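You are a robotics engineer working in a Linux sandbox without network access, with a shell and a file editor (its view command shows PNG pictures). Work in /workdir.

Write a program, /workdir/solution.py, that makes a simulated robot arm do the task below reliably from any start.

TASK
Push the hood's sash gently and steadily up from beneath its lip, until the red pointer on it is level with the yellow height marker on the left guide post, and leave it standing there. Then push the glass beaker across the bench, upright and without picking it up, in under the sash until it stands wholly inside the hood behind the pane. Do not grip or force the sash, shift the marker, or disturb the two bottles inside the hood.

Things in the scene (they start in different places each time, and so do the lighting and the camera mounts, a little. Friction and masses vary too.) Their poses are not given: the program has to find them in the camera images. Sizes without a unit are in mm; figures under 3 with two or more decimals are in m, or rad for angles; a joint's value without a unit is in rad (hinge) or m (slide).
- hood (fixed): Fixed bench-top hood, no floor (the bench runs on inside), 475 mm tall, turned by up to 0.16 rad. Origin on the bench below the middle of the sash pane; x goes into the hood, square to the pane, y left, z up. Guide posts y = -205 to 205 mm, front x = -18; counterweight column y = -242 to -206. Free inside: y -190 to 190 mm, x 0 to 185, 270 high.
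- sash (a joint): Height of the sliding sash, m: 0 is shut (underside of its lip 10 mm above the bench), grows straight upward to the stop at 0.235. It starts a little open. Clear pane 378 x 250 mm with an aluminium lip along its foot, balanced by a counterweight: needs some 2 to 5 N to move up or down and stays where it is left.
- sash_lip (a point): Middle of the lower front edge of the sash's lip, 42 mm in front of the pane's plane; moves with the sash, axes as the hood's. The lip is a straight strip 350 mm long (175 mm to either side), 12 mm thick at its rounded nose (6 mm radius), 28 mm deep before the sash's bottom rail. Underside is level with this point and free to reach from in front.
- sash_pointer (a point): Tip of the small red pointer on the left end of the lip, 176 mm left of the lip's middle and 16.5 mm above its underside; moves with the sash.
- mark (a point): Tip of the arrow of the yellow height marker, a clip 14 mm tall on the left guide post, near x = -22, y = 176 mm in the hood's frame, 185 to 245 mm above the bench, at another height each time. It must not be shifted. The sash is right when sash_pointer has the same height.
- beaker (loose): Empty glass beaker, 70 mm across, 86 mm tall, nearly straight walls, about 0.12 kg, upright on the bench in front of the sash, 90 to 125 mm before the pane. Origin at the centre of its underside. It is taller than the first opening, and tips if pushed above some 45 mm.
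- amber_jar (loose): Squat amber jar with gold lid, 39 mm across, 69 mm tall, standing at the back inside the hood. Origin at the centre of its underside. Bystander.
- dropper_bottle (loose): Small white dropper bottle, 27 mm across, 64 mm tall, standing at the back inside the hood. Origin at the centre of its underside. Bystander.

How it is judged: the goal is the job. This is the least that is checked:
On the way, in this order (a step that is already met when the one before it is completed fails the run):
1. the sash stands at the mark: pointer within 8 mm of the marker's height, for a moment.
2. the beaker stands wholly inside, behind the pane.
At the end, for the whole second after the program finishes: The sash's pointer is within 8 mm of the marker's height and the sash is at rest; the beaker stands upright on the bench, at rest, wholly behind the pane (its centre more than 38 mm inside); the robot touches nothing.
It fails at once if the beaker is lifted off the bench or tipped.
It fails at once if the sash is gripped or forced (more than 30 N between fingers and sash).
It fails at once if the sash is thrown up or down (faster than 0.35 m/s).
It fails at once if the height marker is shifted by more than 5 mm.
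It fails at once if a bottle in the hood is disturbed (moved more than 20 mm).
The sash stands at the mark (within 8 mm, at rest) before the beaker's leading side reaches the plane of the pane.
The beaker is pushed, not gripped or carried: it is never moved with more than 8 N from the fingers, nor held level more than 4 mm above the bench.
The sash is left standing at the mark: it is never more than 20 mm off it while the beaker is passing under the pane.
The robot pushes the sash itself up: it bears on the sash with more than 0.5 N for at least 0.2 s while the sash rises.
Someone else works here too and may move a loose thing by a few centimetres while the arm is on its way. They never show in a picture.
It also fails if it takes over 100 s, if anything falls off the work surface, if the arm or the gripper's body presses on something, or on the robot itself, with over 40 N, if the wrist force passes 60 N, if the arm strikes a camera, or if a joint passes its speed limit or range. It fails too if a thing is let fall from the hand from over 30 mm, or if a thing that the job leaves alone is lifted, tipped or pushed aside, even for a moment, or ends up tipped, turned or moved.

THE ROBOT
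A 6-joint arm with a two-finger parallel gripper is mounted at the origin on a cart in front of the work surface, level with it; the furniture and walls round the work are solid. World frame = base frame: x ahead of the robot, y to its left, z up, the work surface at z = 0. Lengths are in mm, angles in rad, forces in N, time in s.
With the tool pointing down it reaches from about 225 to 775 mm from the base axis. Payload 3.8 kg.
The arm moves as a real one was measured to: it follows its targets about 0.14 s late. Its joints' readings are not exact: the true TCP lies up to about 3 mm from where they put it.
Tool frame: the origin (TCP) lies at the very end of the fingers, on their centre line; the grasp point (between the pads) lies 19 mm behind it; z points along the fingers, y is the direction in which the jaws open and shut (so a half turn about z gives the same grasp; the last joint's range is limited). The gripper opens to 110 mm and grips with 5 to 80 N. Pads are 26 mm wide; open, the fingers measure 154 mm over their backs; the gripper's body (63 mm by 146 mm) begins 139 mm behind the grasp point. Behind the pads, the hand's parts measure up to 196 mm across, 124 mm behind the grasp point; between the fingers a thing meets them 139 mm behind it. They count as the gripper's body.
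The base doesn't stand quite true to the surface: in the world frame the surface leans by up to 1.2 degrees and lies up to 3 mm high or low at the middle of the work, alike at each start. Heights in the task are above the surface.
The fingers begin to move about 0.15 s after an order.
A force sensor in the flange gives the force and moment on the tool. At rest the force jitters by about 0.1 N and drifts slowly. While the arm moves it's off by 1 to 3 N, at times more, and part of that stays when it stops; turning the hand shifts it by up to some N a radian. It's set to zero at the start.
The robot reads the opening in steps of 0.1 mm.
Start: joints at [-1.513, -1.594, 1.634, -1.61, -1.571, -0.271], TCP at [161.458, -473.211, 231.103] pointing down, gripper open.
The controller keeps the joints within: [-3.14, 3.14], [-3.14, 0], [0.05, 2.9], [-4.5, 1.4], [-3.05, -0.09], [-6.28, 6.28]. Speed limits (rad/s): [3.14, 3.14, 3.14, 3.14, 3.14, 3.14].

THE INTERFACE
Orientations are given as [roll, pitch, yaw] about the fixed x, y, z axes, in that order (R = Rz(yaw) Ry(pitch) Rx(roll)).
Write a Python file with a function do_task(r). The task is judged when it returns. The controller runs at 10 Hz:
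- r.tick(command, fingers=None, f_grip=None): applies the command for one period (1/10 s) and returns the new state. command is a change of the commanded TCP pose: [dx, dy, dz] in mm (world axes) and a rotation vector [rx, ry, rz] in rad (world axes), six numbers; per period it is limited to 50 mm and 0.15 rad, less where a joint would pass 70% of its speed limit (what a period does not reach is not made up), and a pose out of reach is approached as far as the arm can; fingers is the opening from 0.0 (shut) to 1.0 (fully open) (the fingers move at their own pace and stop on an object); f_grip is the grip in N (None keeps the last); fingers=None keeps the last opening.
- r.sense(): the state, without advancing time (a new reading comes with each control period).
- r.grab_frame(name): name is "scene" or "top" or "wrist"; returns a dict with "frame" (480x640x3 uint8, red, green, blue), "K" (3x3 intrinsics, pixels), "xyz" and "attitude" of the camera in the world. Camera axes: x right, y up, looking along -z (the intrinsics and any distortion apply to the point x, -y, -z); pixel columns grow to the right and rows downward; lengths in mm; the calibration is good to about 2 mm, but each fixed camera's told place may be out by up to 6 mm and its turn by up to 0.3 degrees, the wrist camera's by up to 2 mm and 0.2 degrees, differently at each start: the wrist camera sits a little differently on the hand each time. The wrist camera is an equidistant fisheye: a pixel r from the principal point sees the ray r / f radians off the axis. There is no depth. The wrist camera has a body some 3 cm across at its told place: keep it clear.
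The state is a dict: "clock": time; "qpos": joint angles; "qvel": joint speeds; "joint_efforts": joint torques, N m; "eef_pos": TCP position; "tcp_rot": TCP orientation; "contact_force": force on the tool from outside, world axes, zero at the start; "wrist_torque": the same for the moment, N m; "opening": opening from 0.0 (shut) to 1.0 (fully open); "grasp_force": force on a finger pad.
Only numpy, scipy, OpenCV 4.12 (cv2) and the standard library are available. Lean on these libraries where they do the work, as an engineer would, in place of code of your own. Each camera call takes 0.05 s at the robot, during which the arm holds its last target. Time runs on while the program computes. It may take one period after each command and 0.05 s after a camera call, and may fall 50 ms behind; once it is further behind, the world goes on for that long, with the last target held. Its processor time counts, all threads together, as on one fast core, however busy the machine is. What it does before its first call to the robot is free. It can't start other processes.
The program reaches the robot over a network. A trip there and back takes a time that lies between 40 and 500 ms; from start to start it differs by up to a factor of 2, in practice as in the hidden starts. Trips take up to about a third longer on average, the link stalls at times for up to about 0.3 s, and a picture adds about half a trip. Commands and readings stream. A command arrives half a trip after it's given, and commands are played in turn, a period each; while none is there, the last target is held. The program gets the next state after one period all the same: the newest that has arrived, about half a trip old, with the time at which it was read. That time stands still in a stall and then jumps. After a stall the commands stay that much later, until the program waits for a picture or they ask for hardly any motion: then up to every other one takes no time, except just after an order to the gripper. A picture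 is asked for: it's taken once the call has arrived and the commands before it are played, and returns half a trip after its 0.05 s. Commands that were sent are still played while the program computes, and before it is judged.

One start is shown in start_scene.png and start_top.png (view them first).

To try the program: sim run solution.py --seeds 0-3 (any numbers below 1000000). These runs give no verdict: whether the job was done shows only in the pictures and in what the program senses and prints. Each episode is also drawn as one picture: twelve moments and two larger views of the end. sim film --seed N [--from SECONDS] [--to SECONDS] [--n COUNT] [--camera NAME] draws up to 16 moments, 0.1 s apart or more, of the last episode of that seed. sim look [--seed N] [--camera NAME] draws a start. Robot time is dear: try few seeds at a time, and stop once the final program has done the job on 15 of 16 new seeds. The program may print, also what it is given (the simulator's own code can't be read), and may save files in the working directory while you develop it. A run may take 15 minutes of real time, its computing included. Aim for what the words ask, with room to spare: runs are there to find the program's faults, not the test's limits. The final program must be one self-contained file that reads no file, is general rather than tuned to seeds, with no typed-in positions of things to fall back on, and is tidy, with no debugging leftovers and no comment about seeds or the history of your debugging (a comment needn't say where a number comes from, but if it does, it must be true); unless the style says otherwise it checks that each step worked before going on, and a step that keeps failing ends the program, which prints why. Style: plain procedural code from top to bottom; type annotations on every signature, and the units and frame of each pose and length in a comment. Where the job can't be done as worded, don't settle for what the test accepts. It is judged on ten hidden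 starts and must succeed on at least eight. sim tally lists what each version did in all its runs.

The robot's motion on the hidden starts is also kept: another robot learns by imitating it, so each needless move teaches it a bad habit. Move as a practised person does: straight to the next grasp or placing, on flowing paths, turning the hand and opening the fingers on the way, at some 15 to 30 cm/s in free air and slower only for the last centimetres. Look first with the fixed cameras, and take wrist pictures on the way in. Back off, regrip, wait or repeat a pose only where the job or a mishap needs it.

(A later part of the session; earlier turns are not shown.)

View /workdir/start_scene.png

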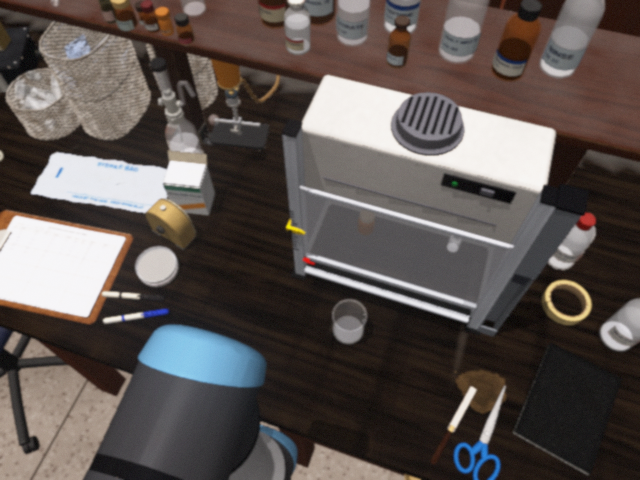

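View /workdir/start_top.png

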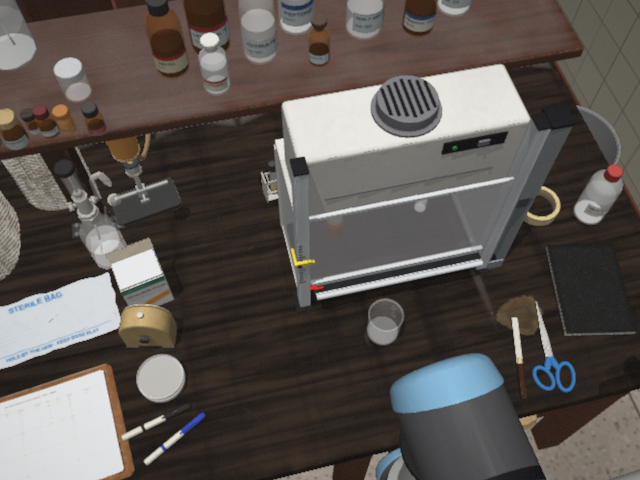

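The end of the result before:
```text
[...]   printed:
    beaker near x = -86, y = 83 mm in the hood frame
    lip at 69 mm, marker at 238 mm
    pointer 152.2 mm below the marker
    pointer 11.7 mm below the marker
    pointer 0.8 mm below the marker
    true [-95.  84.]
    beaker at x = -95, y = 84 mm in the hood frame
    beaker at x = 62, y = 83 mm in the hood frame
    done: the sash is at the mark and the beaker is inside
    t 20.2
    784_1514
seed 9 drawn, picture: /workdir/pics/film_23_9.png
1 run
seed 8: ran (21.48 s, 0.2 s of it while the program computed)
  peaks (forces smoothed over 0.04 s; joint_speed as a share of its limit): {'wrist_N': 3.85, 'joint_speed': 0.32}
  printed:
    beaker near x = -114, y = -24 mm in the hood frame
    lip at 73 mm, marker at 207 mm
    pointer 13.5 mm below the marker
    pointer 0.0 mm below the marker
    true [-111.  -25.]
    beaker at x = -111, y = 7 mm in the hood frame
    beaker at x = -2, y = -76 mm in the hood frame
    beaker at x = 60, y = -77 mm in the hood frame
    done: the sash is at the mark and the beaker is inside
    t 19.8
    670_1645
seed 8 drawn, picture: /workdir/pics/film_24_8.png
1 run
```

```bash
cd /workdir; sim film --seed 8 --from 9.5 --to 20 --n 16 --camera wrist
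```

View /workdir/pics/film_23_9.png

```text
picture: /workdir/pics/part_0_8.png
```

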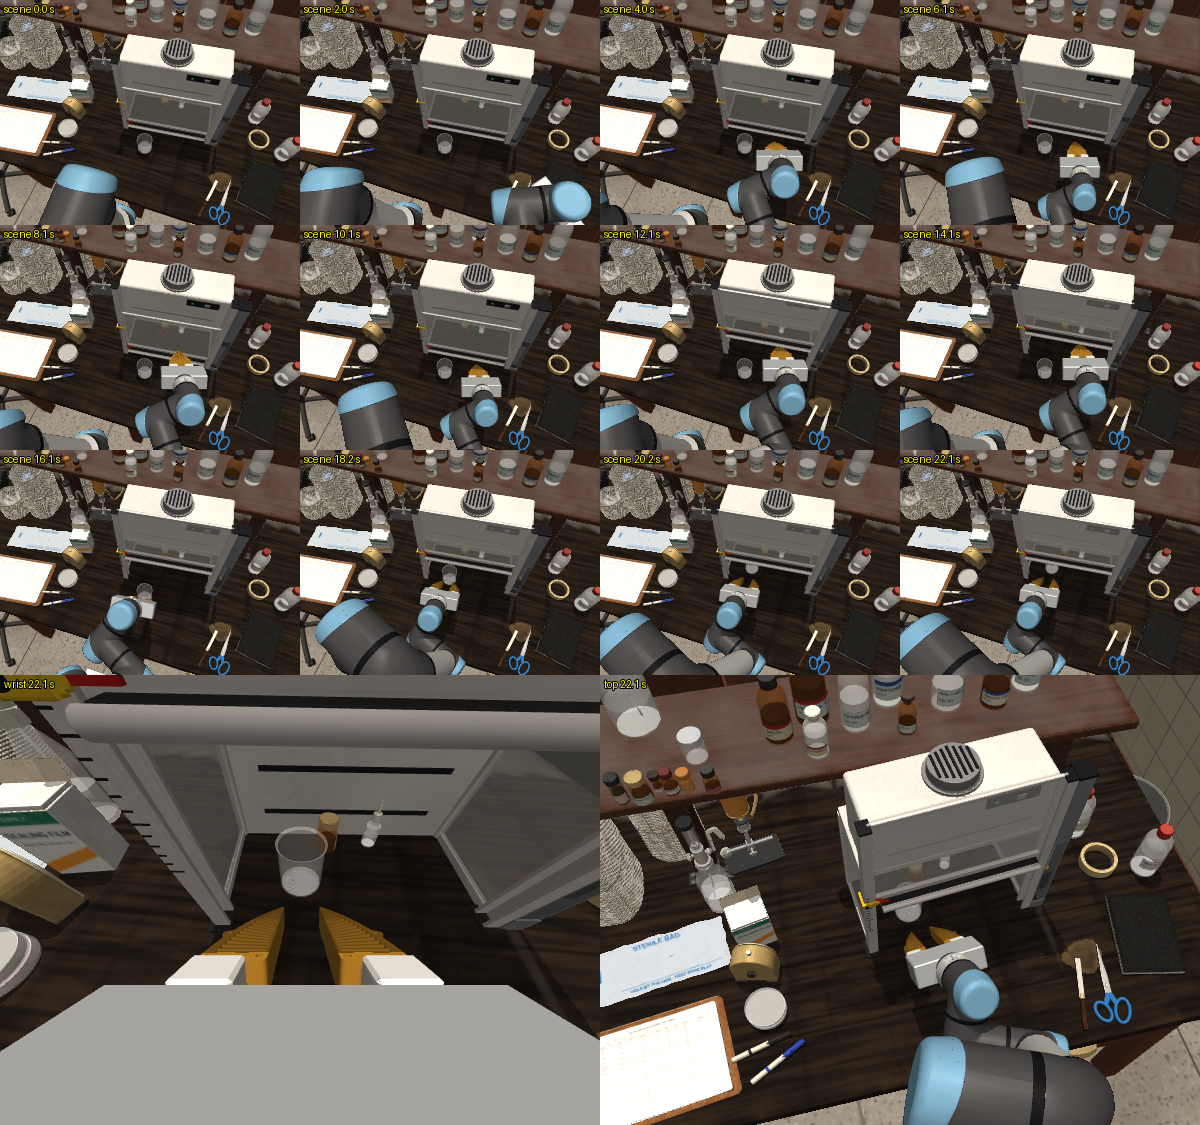

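View /workdir/pics/part_0_8.png

```bash
cd /workdir; cat solution.py; awk 'length>120{print FILENAME": "FNR" "length}' solution.py
```

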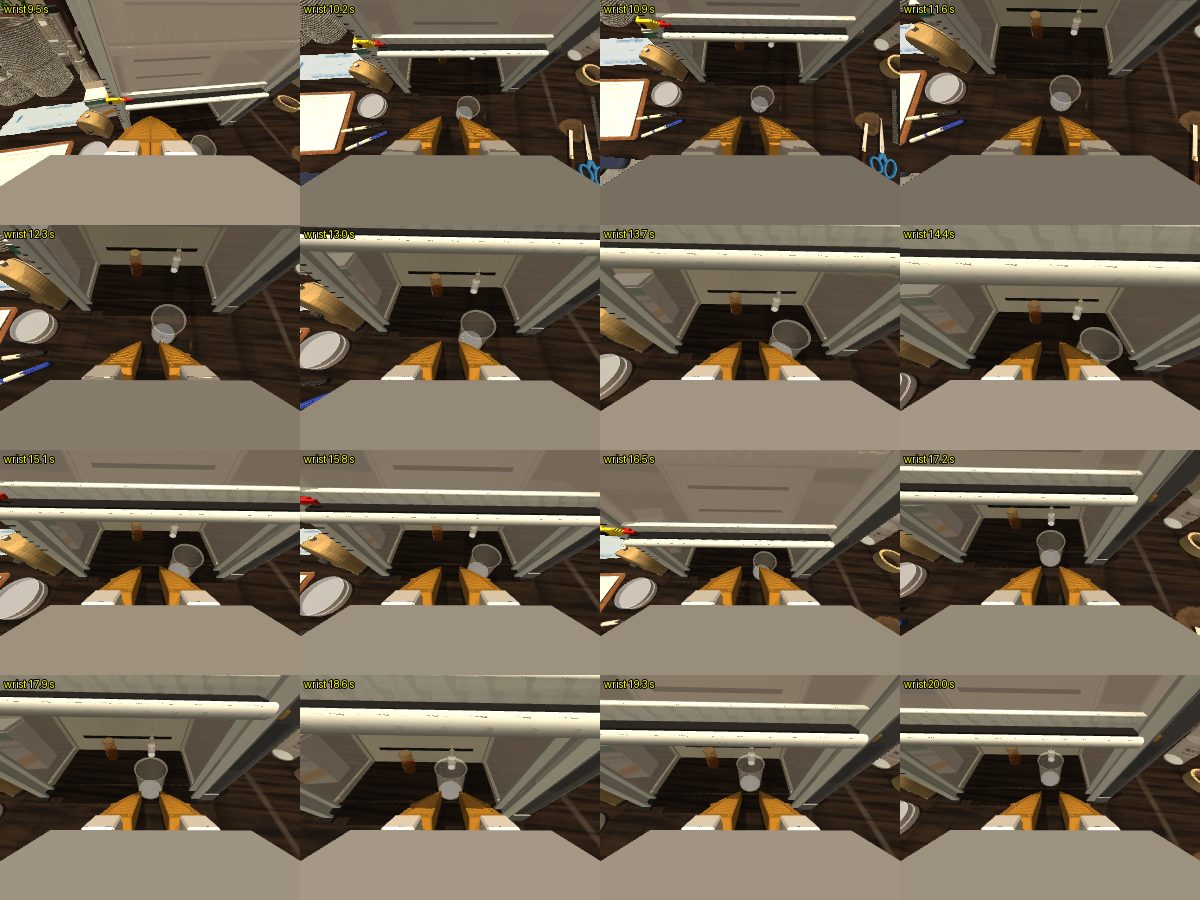

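```text
"""Raise a fume hood's sash to its height marker, then push a beaker in under it.

Lengths are in mm, angles in rad, times in s and forces in N throughout.
World frame: the robot's base; x ahead, y left, z up.
Hood frame: origin on the bench below the middle of the pane; x into the hood, y left, z up.
hood: [x, y, z, roll, pitch, yaw] of the hood frame in the world frame.
hand: [x, y, z, heading, dip] of the TCP, with the jaws level and the wrist camera on top;
      heading is the fingers' turn about z, dip their angle below the horizontal.
lip, mark: heights in the hood frame of the lip's underside and of the marker's tip.
"""
from typing import Any, Callable

import cv2
import numpy as np
from scipy.optimize import least_squares
from scipy.spatial.transform import Rotation

# Shape of the sash and the marker: mm, hood frame, z on the sash counted from the lip's underside.
NOSE_X, NOSE_RADIUS = -36.0, 6.0                # axis and radius of the lip's rounded nose
POINTER_ABOVE_LIP = 16.5
POINTER_CENTRE = np.array([-19.0, 172.0, 18.0])  # middle of the whole red part
POINTER_BAR = (-24.0, 161.0, 170.0)             # front face of the pointer's bar: x, y from, y to
POINTER_BAR_BELOW_TIP = 2.5                     # to the bar's lower edge
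MARKER_ARROW = (-20.5, 170.0, 186.0)            # middle plane of the marker's arrow: x, y from, y to
POINTER_RANGE, MARK_RANGE = (20.0, 270.0), (185.0, 245.0)   # heights that each can have
# Straight light-to-dark edges: start, end, direction to the dark side, rides on the sash, samples.
EDGES = [
    ((-40.7, -165, 2.3), (-40.7, 165, 2.3), (-1, 0, -1), 1, 24),    # outline of the nose
    ((-28.2, -165, 10.2), (-28.2, 150, 10.2), (1, 0, 0), 1, 24),    # dark strip on the lip: front,
    ((-14.0, -165, 11.7), (-14.0, 140, 11.7), (-1, 0, 0), 1, 24),   # back,
    ((-23, -174, 10.5), (-17, -174, 10.5), (0, 1, 0), 1, 6),        # right end
    ((-27, 174, 10.5), (-24, 174, 10.5), (0, -1, 0), 1, 3),         # and left end
    *[((-18, y - 7, 3.5), (-18, y + 7, 3.5), (0, 0, -1), 0, 4) for y in (-194, 194)],   # posts' feet
    *[((190, -140, z + 4.3 * s), (190, 140, z + 4.3 * s), (0, 0, -s), 0, 8)             # back wall's slots
      for z in (49.5, 119, 188.5) for s in (-1, 1)],
    *[((190, 149 * s, z - 1), (190, 149 * s, z + 1), (0, -s, 0), 0, 2)                  # and their ends
      for z in (49.5, 119, 188.5) for s in (-1, 1)],
]

# Beaker and fingers, mm.
RIM_RADIUS, RIM_HEIGHT, FOOT_RADIUS, FOOT_HEIGHT = 33.0, 85.0, 32.0, 2.0
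FINGER_HALF_WIDTH, FULL_OPENING = 13.0, 110.0
BEAKER_SEEN = 0.35          # least score of find_beaker that is a beaker

# Lifting the sash with shut fingers.
LOOK_X, LOOK_Z, LOOK_DIP = -120.0, 155.0, np.radians(52)    # hood frame: lip and marker both in view
LIFT_DIP = np.radians(40)
LIFT_REACH = 18.0           # mm of finger beyond the spot where it bears on the nose
DRAWN_BACK = 48.0           # mm along hood x from under the lip to where the fingers pass its nose
LOWEST_SCOOP = 40.0         # mm, lowest lip to aim under: keeps the fingertips off the bench
BESIDE_BEAKER = 130.0       # mm along hood y from the beaker's centre to the fingers
LANE_LIMIT = 130.0          # mm along hood y from the lip's middle, at most
STOP_SHORT = 12.0           # mm below the mark where the sash is measured before the last bit
LEVEL_AIM, LEVEL_LIMIT = 2.5, 7.0   # mm between pointer and marker: sought, and still usable

# Pushing the beaker, cradled between the two fingertips.
PUSH_OPENING = 42.0         # mm between the fingers
PUSH_HEIGHT = 30.0          # mm above the bench at which the tips touch the beaker
OVER_BEAKER = 120.0         # mm above the bench at which the TCP clears the rim
GOAL_X, INSIDE_X = 65.0, 46.0       # mm, hood frame, beaker's centre: sought, and least accepted
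GOAL_Y_LIMIT = 115.0        # mm, hood frame: keeps the beaker off the posts and walls

# Motion.
PERIOD = 0.1                # s
FAST, BRISK, NEAR, STEADY, SLOW = 280.0, 220.0, 160.0, 90.0, 50.0   # mm/s
TURN_RATE = 0.6             # rad/s
BLEND = 0.5                 # s over which starts, stops and corners are rounded
FINGERS_CLEAR = 60.0        # mm of travel before the fingers are opened or shut
BUMP_FORCE = 20.0           # N of change in the wrist force that counts as a collision
ATTEMPTS = 3


# ---------------------------------------------------------------- geometry

def to_world(hood: np.ndarray, points: np.ndarray) -> np.ndarray:
    """Points in mm, from the hood frame to the world frame."""
    return points @ Rotation.from_euler("xyz", hood[3:6]).as_matrix().T + hood[:3]


def hand_at(hood: np.ndarray, x: float, y: float, z: float, heading: float, dip: float) -> np.ndarray:
    """Hand pose in the world frame from one in the hood frame (mm, rad)."""
    return np.r_[to_world(hood, np.array([x, y, z])), hood[5] + heading, dip]


def hand_rotation(hand: np.ndarray) -> Rotation:
    """Orientation of the tool frame in the world frame."""
    return Rotation.from_euler("ZY", [hand[3], np.pi / 2 + hand[4]])


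def read_hand(state: dict) -> np.ndarray:
    """Hand pose (world frame; mm, rad) from the robot's state."""
    _, jaws, fingers = Rotation.from_euler("xyz", state["tcp_rot"]).as_matrix().T
    heading = np.arctan2(-jaws[0], jaws[1])
    dip = np.arctan2(-fingers[2], fingers[:2] @ [np.cos(heading), np.sin(heading)])
    return np.r_[state["eef_pos"], heading, dip]


# ---------------------------------------------------------------- cameras

def take_picture(r: Any, name: str) -> dict:
    """A camera frame with its axes (world frame; x right, y down, z ahead) and colour masks."""
    view = dict(r.grab_frame(name))
    view["fisheye"] = name == "wrist"
    view["axes"] = Rotation.from_euler("xyz", view["attitude"]).as_matrix() * [1, -1, -1]
    hue, saturation, value = cv2.split(cv2.cvtColor(view["frame"], cv2.COLOR_RGB2HSV))
    vivid = (saturation > 140) & (value > 50)
    view["red"] = (vivid & ((hue < 6) | (hue > 172))).astype(np.uint8)
    view["yellow"] = (vivid & (hue > 19) & (hue < 36)).astype(np.uint8)
    # Log brightness makes contrasts independent of the light; coloured things, such as the
    # orange fingers, are blanked out.
    grey = cv2.cvtColor(view["frame"], cv2.COLOR_RGB2GRAY).astype(np.float32)
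    view["shade"] = np.log(cv2.GaussianBlur(grey, (0, 0), 0.7) + 15)
    view["shade"][vivid & (saturation > 180)] = np.nan
    return view


def measure(r: Any, cameras: list[str], read: Callable, *known: Any) -> Any:
    """read(*pictures, *known) on fresh pictures, which are taken again if they cannot be read."""
    for _ in range(ATTEMPTS - 1):
        try:
            return read(*(take_picture(r, name) for name in cameras), *known)
        except RuntimeError as reason:
            print(f"looking again: {reason}")
    return read(*(take_picture(r, name) for name in cameras), *known)


def project(view: dict, points: np.ndarray) -> np.ndarray:
    """Pixels (column, row) at which points (world frame, mm) are seen."""
    local = (points - view["xyz"]) @ view["axes"]
    side, depth = local[..., :2], local[..., 2:]
    if view["fisheye"]:
        radius = np.linalg.norm(side, axis=-1, keepdims=True) + 1e-9
        depth = radius / np.arctan2(radius, depth)
    return side / depth * np.diag(view["K"])[:2] + view["K"][:2, 2]


def sight_line(view: dict, pixel: np.ndarray) -> np.ndarray:
    """Unit direction (world frame) in which a pixel looks."""
    side = (pixel - view["K"][:2, 2]) / np.diag(view["K"])[:2]
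    angle = np.linalg.norm(side) + 1e-9
    direction = np.r_[side, angle / np.tan(angle) if view["fisheye"] else 1.0]
    return view["axes"] @ direction / np.linalg.norm(direction)


def nearest_on_line(view: dict, pixel: np.ndarray, point: np.ndarray) -> np.ndarray:
    """The spot on a pixel's line of sight closest to a point (both world frame, mm)."""
    direction = sight_line(view, pixel)
    return view["xyz"] + direction * (direction @ (point - view["xyz"]))


def sample(image: np.ndarray, pixels: np.ndarray) -> np.ndarray:
    """Image values at a 2-D array of pixels; NaN outside the image."""
    return cv2.remap(image.astype(np.float32), pixels.astype(np.float32), None,
                     cv2.INTER_LINEAR, borderValue=np.nan)


def grid(xs: Any, ys: Any, zs: Any) -> np.ndarray:
    """A flat grid of points (mm, any frame), given two ranges and one number."""
    return np.stack(np.meshgrid(xs, ys, zs, indexing="ij"), axis=-1).squeeze()


def red_spots(view: dict) -> list[np.ndarray]:
    """Centres (pixels) of the red blobs in a picture."""
    _, _, stats, centres = cv2.connectedComponentsWithStats(view["red"])
    return [c for c, area in zip(centres[1:], stats[1:, cv2.CC_STAT_AREA]) if area >= 12]


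# ---------------------------------------------------------------- finding things

def lip_contrast(view: dict, pointer: np.ndarray, yaws: np.ndarray) -> np.ndarray:
    """For each hood yaw (rad), how well a light-dark-light lip runs from the pointer (world frame, mm)."""
    along = np.linspace(-160, 130, 30)
    shades = []
    for x, z in ((-36, 11), (-21, 11), (-12, 19)):      # nose, dark strip, bottom rail: mm, hood frame
        line = grid(x, along, z) - POINTER_CENTRE
        points = np.array([to_world(np.r_[pointer, 0, 0, yaw], line) for yaw in yaws])
        shades.append(sample(view["shade"], project(view, points)))
    nose, strip, rail = shades
    return np.nan_to_num(np.minimum(nose, rail) - strip).mean(axis=1)


def find_hood(views: list[dict]) -> tuple[np.ndarray, float]:
    """Rough hood (world frame) and lip (mm) from the two fixed cameras."""
    yaws = np.arange(-0.4, 0.4, 0.005)
    best_score, best = 0.25, None
    for pixels in ((a, b) for a in red_spots(views[0]) for b in red_spots(views[1])):
        first, second = (sight_line(view, pixel) for view, pixel in zip(views, pixels))
        ranges = np.linalg.lstsq(np.c_[first, -second], views[1]["xyz"] - views[0]["xyz"], rcond=None)[0]
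        ends = [views[0]["xyz"] + ranges[0] * first, views[1]["xyz"] + ranges[1] * second]
        pointer = np.mean(ends, axis=0)     # world frame, mm
        if np.linalg.norm(ends[0] - ends[1]) > 35 or not 10 < pointer[2] < 200:
            continue
        scores = np.mean([lip_contrast(view, end, yaws) for view, end in zip(views, ends)], axis=0)
        if scores.max() > best_score:
            best_score, best = scores.max(), np.r_[pointer, 0, 0, yaws[scores.argmax()]]
    if best is None:
        raise RuntimeError("the fixed cameras do not show the sash's pointer and lip")
    x, y, lip = to_world(best, -POINTER_CENTRE)
    return np.r_[x, y, 0.0, best[3:]], lip


def match_edges(view: dict, pixels: np.ndarray, normals: np.ndarray, reach: int) -> tuple[np.ndarray, np.ndarray]:
    """Steepest darkening within reach (pixels) along each normal: where it is, and whether it is clear."""
    steps = np.arange(-reach - 1, reach + 1.1, 0.25)
    profiles = sample(view["shade"], pixels[:, None] + steps[:, None] * normals[:, None])
    drops = np.nan_to_num(profiles[:, :-4] - profiles[:, 4:])
    peak = drops.argmax(axis=1)
    clear = (drops.max(axis=1) > 0.03) & (peak > 0) & (peak < drops.shape[1] - 1)
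    return pixels + steps[2:-2][peak, None] * normals, clear


def refine_hood(view: dict, hood: np.ndarray, lip: float) -> tuple[np.ndarray, float]:
    """Precise hood (world frame) and lip (mm): fit the hood's edges to a wrist picture."""
    counts = [edge[4] for edge in EDGES]
    points = np.vstack([np.linspace(edge[0], edge[1], edge[4]) for edge in EDGES])      # hood frame, mm
    along = np.repeat([np.sign(np.subtract(edge[1], edge[0])) for edge in EDGES], counts, axis=0)
    darker = np.repeat([edge[2] for edge in EDGES], counts, axis=0)
    on_sash = np.repeat([edge[3] == 1 for edge in EDGES], counts)

    def model(guess: np.ndarray, shift: Any = 0.0) -> np.ndarray:
        """Pixels of the edge points, shifted (mm, hood frame), for guess = [hood, lip]."""
        return project(view, to_world(guess, points + shift + np.outer(on_sash, [0, 0, guess[6]])))

    # Put the model's pointer on the one in the picture, so that the edges start close.
    expected = to_world(hood, POINTER_CENTRE + [0, 0, lip])
    shifts = [nearest_on_line(view, pixel, expected) - expected for pixel in red_spots(view)]
    shift = min(shifts, key=np.linalg.norm, default=np.full(3, np.inf))     # world frame, mm
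    if np.linalg.norm(shift) > 30:
        raise RuntimeError("the wrist camera does not show the sash's pointer")
    start = np.r_[hood[:2] + shift[:2], hood[2:], lip + shift[2]]
    spread = np.array([10, 10, 4, 0.015, 0.015, 0.02, 10])      # mm and rad by which start may be out

    guess = start
    for reach, slack in ((14, 6.0), (8, 2.0), (3, 0.7)):        # pixels
        pixels = model(guess)
        normals = (model(guess, along) - pixels)[:, ::-1] * [1, -1]
        normals *= np.sum(normals * (model(guess, darker) - pixels), axis=1, keepdims=True)
        normals /= np.linalg.norm(normals, axis=1, keepdims=True)
        found, clear = match_edges(view, pixels, normals, reach)
        fit = least_squares(
            lambda g: np.r_[np.sum((model(g) - found) * normals, axis=1) * clear, (g - start) / spread * 0.5],
            guess, x_scale=spread, loss="cauchy", f_scale=slack, max_nfev=12)
        guess = fit.x
    matched = clear & (np.abs(fit.fun[:len(points)]) < 1.0)
    if min(matched[on_sash].mean(), matched[~on_sash].mean()) < 0.5:
        raise RuntimeError("the hood's edges do not match the wrist picture")
    return guess[:6], guess[6]


def colour_profile(view: dict, hood: np.ndarray, colour: str, window: tuple[float, float, float],
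                   low: float, high: float) -> tuple[np.ndarray, np.ndarray]:
    """Heights round a coloured part and its width at each, seen in an upright window.

    The window is (x, y from, y to) and reaches from low to high; all in mm, hood frame.
    """
    cell = 0.5      # mm
    heights = np.arange(low, high, cell)
    points = grid(window[0], np.arange(window[1], window[2], cell), heights)
    widths = np.nan_to_num(sample(view[colour], project(view, to_world(hood, points)))).sum(axis=0) * cell
    if widths.max() < 4:
        raise RuntimeError(f"nothing {colour} shows beside the left guide post")
    near = np.abs(heights - heights[widths.argmax()]) < 14
    return heights[near], widths[near]


def marker_height(view: dict, hood: np.ndarray, low: float, high: float) -> float:
    """Height of the marker's tip, sought from low to high (mm, hood frame): the middle of its symmetric arrow."""
    heights, widths = colour_profile(view, hood, "yellow", MARKER_ARROW, low - 15, high + 15)
    return float(np.average(heights, weights=widths))


def pointer_height(view: dict, hood: np.ndarray) -> float:
    """Height of the pointer's tip (mm, hood frame), from the lower edge of its bar; a bracket blurs the upper."""
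    heights, widths = colour_profile(view, hood, "red", POINTER_BAR, *POINTER_RANGE)
    return float(heights[widths > widths.max() / 2].min()) + POINTER_BAR_BELOW_TIP


def find_beaker(view: dict, hood: np.ndarray, x_from: float, x_to: float) -> tuple[np.ndarray, float]:
    """Beaker's centre [x, y] between two x (mm, hood frame), and a score from 0 to 1.

    The picture is laid flat at the heights of the rim, a thin bright ring, and of the foot,
    a bright disc; the centre is where both are seen the furthest round.
    """
    border = 42     # mm; the flat maps have one cell a millimetre
    xs, ys = np.arange(x_from - border, x_to + border), np.arange(-190 - border, 190 + border)
    rim, foot = (sample(view["shade"], project(view, to_world(hood, grid(xs, ys, z))))
                 for z in (RIM_HEIGHT, FOOT_HEIGHT))

    def around(flat: np.ndarray, radius: float, angle: float) -> np.ndarray:
        """For every centre, the map's value at a radius (mm) and angle (rad) from it."""
        i, j = np.rint(border + radius * np.array([np.cos(angle), np.sin(angle)])).astype(int)
        return flat[i:i + len(xs) - 2 * border, j:j + len(ys) - 2 * border]

    angles = np.linspace(0, 2 * np.pi, 32, endpoint=False)
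    votes = np.zeros_like(around(rim, 0, 0))
    for angle in angles:
        ring = around(rim, RIM_RADIUS, angle) - np.maximum(around(rim, RIM_RADIUS - 4, angle),
                                                           around(rim, RIM_RADIUS + 4, angle))
        disc = around(foot, FOOT_RADIUS - 3, angle) - around(foot, FOOT_RADIUS + 3, angle)
        votes += np.fmin(np.fmax(ring / 0.12, 0), 1) + np.fmin(np.fmax(disc / 0.3, 0), 1)
    _, score, _, (j, i) = cv2.minMaxLoc(cv2.GaussianBlur(votes, (0, 0), 1.0) / (2 * len(angles)))
    return np.array([xs[border + i], ys[border + j]], dtype=float), score


def read_scene(scene: dict, top: dict) -> tuple[np.ndarray, float, np.ndarray]:
    """From the fixed cameras, roughly: hood (world frame), lip and beaker [x, y] (mm, hood frame)."""
    hood, lip = find_hood([scene, top])
    beaker, score = max((find_beaker(view, hood, -170, -60) for view in (scene, top)), key=lambda found: found[1])
    if score < BEAKER_SEEN:
        raise RuntimeError("the fixed cameras do not show the beaker")
    return hood, lip, beaker


def read_sash(view: dict, hood: np.ndarray, lip: float,
              beaker: np.ndarray) -> tuple[np.ndarray, float, float, np.ndarray]:
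    """From the wrist camera, precisely: hood (world frame), lip, mark and beaker [x, y] (mm, hood frame)."""
    hood, lip = refine_hood(view, hood, lip)
    seen, score = find_beaker(view, hood, -190, -60)    # the fingers may hide it from here
    return hood, lip, marker_height(view, hood, *MARK_RANGE), seen if score > BEAKER_SEEN else beaker


def read_heights(view: dict, hood: np.ndarray, mark: float) -> tuple[float, float]:
    """Heights of the pointer's tip and of the marker's, last seen at mark (mm, hood frame)."""
    return pointer_height(view, hood), marker_height(view, hood, mark - 3, mark + 3)


def read_beaker(view: dict, hood: np.ndarray) -> np.ndarray:
    """Beaker's centre [x, y] (mm, hood frame), in front of the hood or in it."""
    beaker, score = find_beaker(view, hood, -200, 110)
    if score < BEAKER_SEEN:
        raise RuntimeError("the wrist camera does not show the beaker")
    return beaker


# ---------------------------------------------------------------- moving

def plan(hand: np.ndarray, legs: list[tuple[np.ndarray, float]]) -> np.ndarray:
    """Hand poses (world frame), one a period, flowing from hand along legs of (hand pose, mm/s)."""
    corners = np.array([hand] + [pose for pose, _ in legs])
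    moves = np.diff(corners, axis=0)
    durations = np.maximum(np.linalg.norm(moves[:, :3], axis=1) / [speed for _, speed in legs],
                           np.linalg.norm(moves[:, 3:], axis=1) / TURN_RATE)
    arrivals = np.r_[0, np.cumsum(durations + 1e-6)]
    ticks = np.arange(1, np.ceil((arrivals[-1] + BLEND) / PERIOD) + 1) * PERIOD
    times = ticks[:, None] - np.linspace(0, BLEND, 21)
    return np.column_stack([np.average(np.interp(times, arrivals, values), axis=1, weights=np.hanning(21))
                            for values in corners.T])


def step(r: Any, hand: np.ndarray, target: np.ndarray, opening: float | None = None) -> dict:
    """One period's move between two hand poses (world frame); an opening (mm) sets the fingers."""
    turn = (hand_rotation(target) * hand_rotation(hand).inv()).as_rotvec()
    return r.tick(np.r_[target[:3] - hand[:3], turn], fingers=None if opening is None else opening / FULL_OPENING)


def move(r: Any, hand: np.ndarray, legs: list[tuple[np.ndarray, float]], opening: float | None = None) -> np.ndarray:
    """Follow legs (see plan) and return the last hand pose (world frame).

    An opening (mm) is given to the fingers on the way, once they are clear of where they were.
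    """
    path = np.vstack([hand, plan(hand, legs)])
    clear = np.argmax(np.linalg.norm(path[:, :3] - hand[:3], axis=1) > FINGERS_CLEAR)
    resting = np.array(r.sense()["contact_force"])      # N, world frame
    for i in range(1, len(path)):
        state = step(r, path[i - 1], path[i], opening if i == clear else None)
        force = np.linalg.norm(state["contact_force"] - resting)
        if force > BUMP_FORCE:
            for j in range(i, max(i - 8, 0), -1):
                step(r, path[j], path[j - 1])
            raise RuntimeError(f"the hand met {force:.0f} N and backed away")
    return path[-1]


def swing(hand: np.ndarray, target: np.ndarray) -> list[tuple[np.ndarray, float]]:
    """Legs between two hand poses (world frame) on an arc round the base, which keeps the wrist off it."""
    radii = np.linspace(np.hypot(*hand[:2]), np.hypot(*target[:2]), 12)      # mm
    bearings = np.linspace(np.arctan2(hand[1], hand[0]), np.arctan2(target[1], target[0]), 12)
    poses = np.linspace(hand, target, 12)
    poses[:, 0], poses[:, 1] = radii * np.cos(bearings), radii * np.sin(bearings)
    return [(pose, FAST) for pose in poses[1:-1]] + [(target, NEAR)]


# ---------------------------------------------------------------- the job

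def lift_lane(beaker: np.ndarray, side: float) -> tuple[float, float]:
    """Where to lift, on one side (+1 left, -1 right) of the beaker: y (mm) and heading (rad), hood frame.

    The heading keeps the left post, with pointer and marker, in the wrist camera's view.
    """
    y = np.clip(beaker[1] + side * BESIDE_BEAKER, -LANE_LIMIT, LANE_LIMIT)
    return y, np.arctan2(55 - y, 500)


def under_lip(hood: np.ndarray, lane: tuple[float, float], lip: float, back: float = 0.0) -> np.ndarray:
    """Hand pose (world frame) whose fingers carry the lip at a height (mm), or are drawn back (mm) from it."""
    offset = NOSE_RADIUS + FINGER_HALF_WIDTH    # mm from the nose's axis to the fingers' centre line
    x = NOSE_X - offset * np.sin(LIFT_DIP) + LIFT_REACH * np.cos(LIFT_DIP)
    z = lip + NOSE_RADIUS - offset * np.cos(LIFT_DIP) - LIFT_REACH * np.sin(LIFT_DIP)
    return hand_at(hood, x - back, lane[0] - back * np.tan(lane[1]), z, lane[1], LIFT_DIP)


def behind_beaker(hood: np.ndarray, x: float, y: float, back: float = 0.0, height: float = PUSH_HEIGHT) -> np.ndarray:
    """Hand pose (world frame) whose tips cradle a beaker at x, y, or are back from it, at a height (mm, hood frame).

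    The hand is steep near the base, where the arm has no room behind it, and flat under the sash.
    """
    tips = x - back - np.sqrt(FOOT_RADIUS ** 2 - (PUSH_OPENING / 2) ** 2)
    dip = np.radians(np.interp(tips, [-190, 20], [68, 40]))
    return hand_at(hood, tips - FINGER_HALF_WIDTH * np.sin(dip), y,
                   height - FINGER_HALF_WIDTH * np.cos(dip), 0.0, dip)


def scoop(hood: np.ndarray, lane: tuple[float, float], lip: float, raised: float) -> list[tuple[np.ndarray, float]]:
    """Legs (world frame) that dip in under the lip and lift it from one height to another (mm, hood frame)."""
    entry = under_lip(hood, lane, lip - 4, back=DRAWN_BACK)
    entry[4] = LOOK_DIP - np.radians(4)     # flatten late: the wrist has no room near the base
    return [(entry, NEAR),
            (under_lip(hood, lane, max(lip - 11, LOWEST_SCOOP)), STEADY),
            (under_lip(hood, lane, lip + 5), SLOW),
            (under_lip(hood, lane, raised - 6), STEADY),
            (under_lip(hood, lane, raised), SLOW)]


def raise_sash(r: Any, hand: np.ndarray, hood: np.ndarray, lane: tuple[float, float],
               lip: float, mark: float) -> tuple[np.ndarray, float]:
    """Lift the sash from lip to the mark (mm); returns the hand pose (world frame) and the new lip (mm)."""
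    raised = mark - POINTER_ABOVE_LIP - STOP_SHORT
    legs = scoop(hood, lane, lip, raised)
    for attempts_left in range(ATTEMPTS, -1, -1):
        hand = move(r, hand, legs)
        pointer, mark = measure(r, ["wrist"], read_heights, hood, mark)
        short = mark - pointer      # mm
        print(f"pointer {short:.1f} mm below the marker")
        if short < LEVEL_AIM or not attempts_left:
            break
        if short > STOP_SHORT + 20:     # the lip is not on the fingers: fetch it again
            legs = [(under_lip(hood, lane, raised, back=DRAWN_BACK), NEAR)]
            legs += scoop(hood, lane, pointer - POINTER_ABOVE_LIP, raised)
        else:
            raised += short
            legs = [(under_lip(hood, lane, raised), SLOW)]
    if abs(short) > LEVEL_LIMIT:
        raise RuntimeError("the sash could not be set level with the marker")
    return hand, raised


def push_beaker(r: Any, hand: np.ndarray, hood: np.ndarray) -> None:
    """From a hand pose (world frame) above and behind the beaker, push it inside and draw back."""
    for attempts_left in range(ATTEMPTS, -1, -1):
        x, y = measure(r, ["wrist"], read_beaker, hood)     # mm, hood frame
        print(f"beaker at x = {x:.0f}, y = {y:.0f} mm in the hood frame")
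        if x > INSIDE_X:
            return
        if not attempts_left:
            raise RuntimeError("the beaker could not be pushed inside")
        legs = []
        start, above = behind_beaker(hood, x, y, back=28), behind_beaker(hood, x, y, back=28, height=OVER_BEAKER)
        if hand[0] > start[0] + 10:     # the beaker is beside or under the hand: get behind it over its rim
            legs += [(np.r_[hand[:2], max(hand[2], above[2]), hand[3:]], NEAR), (above, NEAR)]
        goal_y = np.clip(y, -GOAL_Y_LIMIT, GOAL_Y_LIMIT)
        touch, *way = np.linspace([x + 4, y], [GOAL_X, goal_y], 8)      # beaker's centre, mm, hood frame
        legs += [(start, NEAR), (behind_beaker(hood, x, y, back=6), STEADY), (behind_beaker(hood, *touch), SLOW)]
        hand = move(r, hand, legs + [(behind_beaker(hood, *spot), STEADY) for spot in way])
        hand = move(r, hand, [(behind_beaker(hood, GOAL_X, goal_y, back=60, height=60), NEAR)])


def do_job(r: Any) -> None:
    """The steps in order; one that keeps failing raises RuntimeError."""
    hand = read_hand(r.sense())
    hood, lip, beaker = measure(r, ["scene", "top"], read_scene)
    print(f"beaker near x = {beaker[0]:.0f}, y = {beaker[1]:.0f} mm in the hood frame")

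    # Swing in beside the beaker, on the nearer side if there is room, shutting the fingers.
    side = -1.0 if beaker[1] - BESIDE_BEAKER > -LANE_LIMIT else 1.0
    y, heading = lift_lane(beaker, side)
    hand = move(r, hand, swing(hand, hand_at(hood, LOOK_X, y, LOOK_Z, heading, LOOK_DIP)), opening=0.0)
    hood, lip, mark, beaker = measure(r, ["wrist"], read_sash, hood, lip, beaker)
    print(f"lip at {lip:.0f} mm, marker at {mark:.0f} mm")

    lane = lift_lane(beaker, side)
    hand, lip = raise_sash(r, hand, hood, lane, lip, mark)

    # Drop away from the lip and come round above and behind the beaker, parting the fingers.
    legs = [(under_lip(hood, lane, lip - 8, back=12), STEADY),
            (behind_beaker(hood, *beaker, back=40, height=OVER_BEAKER), BRISK)]
    hand = move(r, hand, legs, opening=PUSH_OPENING)
    push_beaker(r, hand, hood)


def do_task(r: Any) -> None:
    """Entry point: do the job, or say why it stopped."""
    try:
        do_job(r)
        print("done: the sash is at the mark and the beaker is inside")
    except RuntimeError as reason:
        print(f"stopped: {reason}")
```

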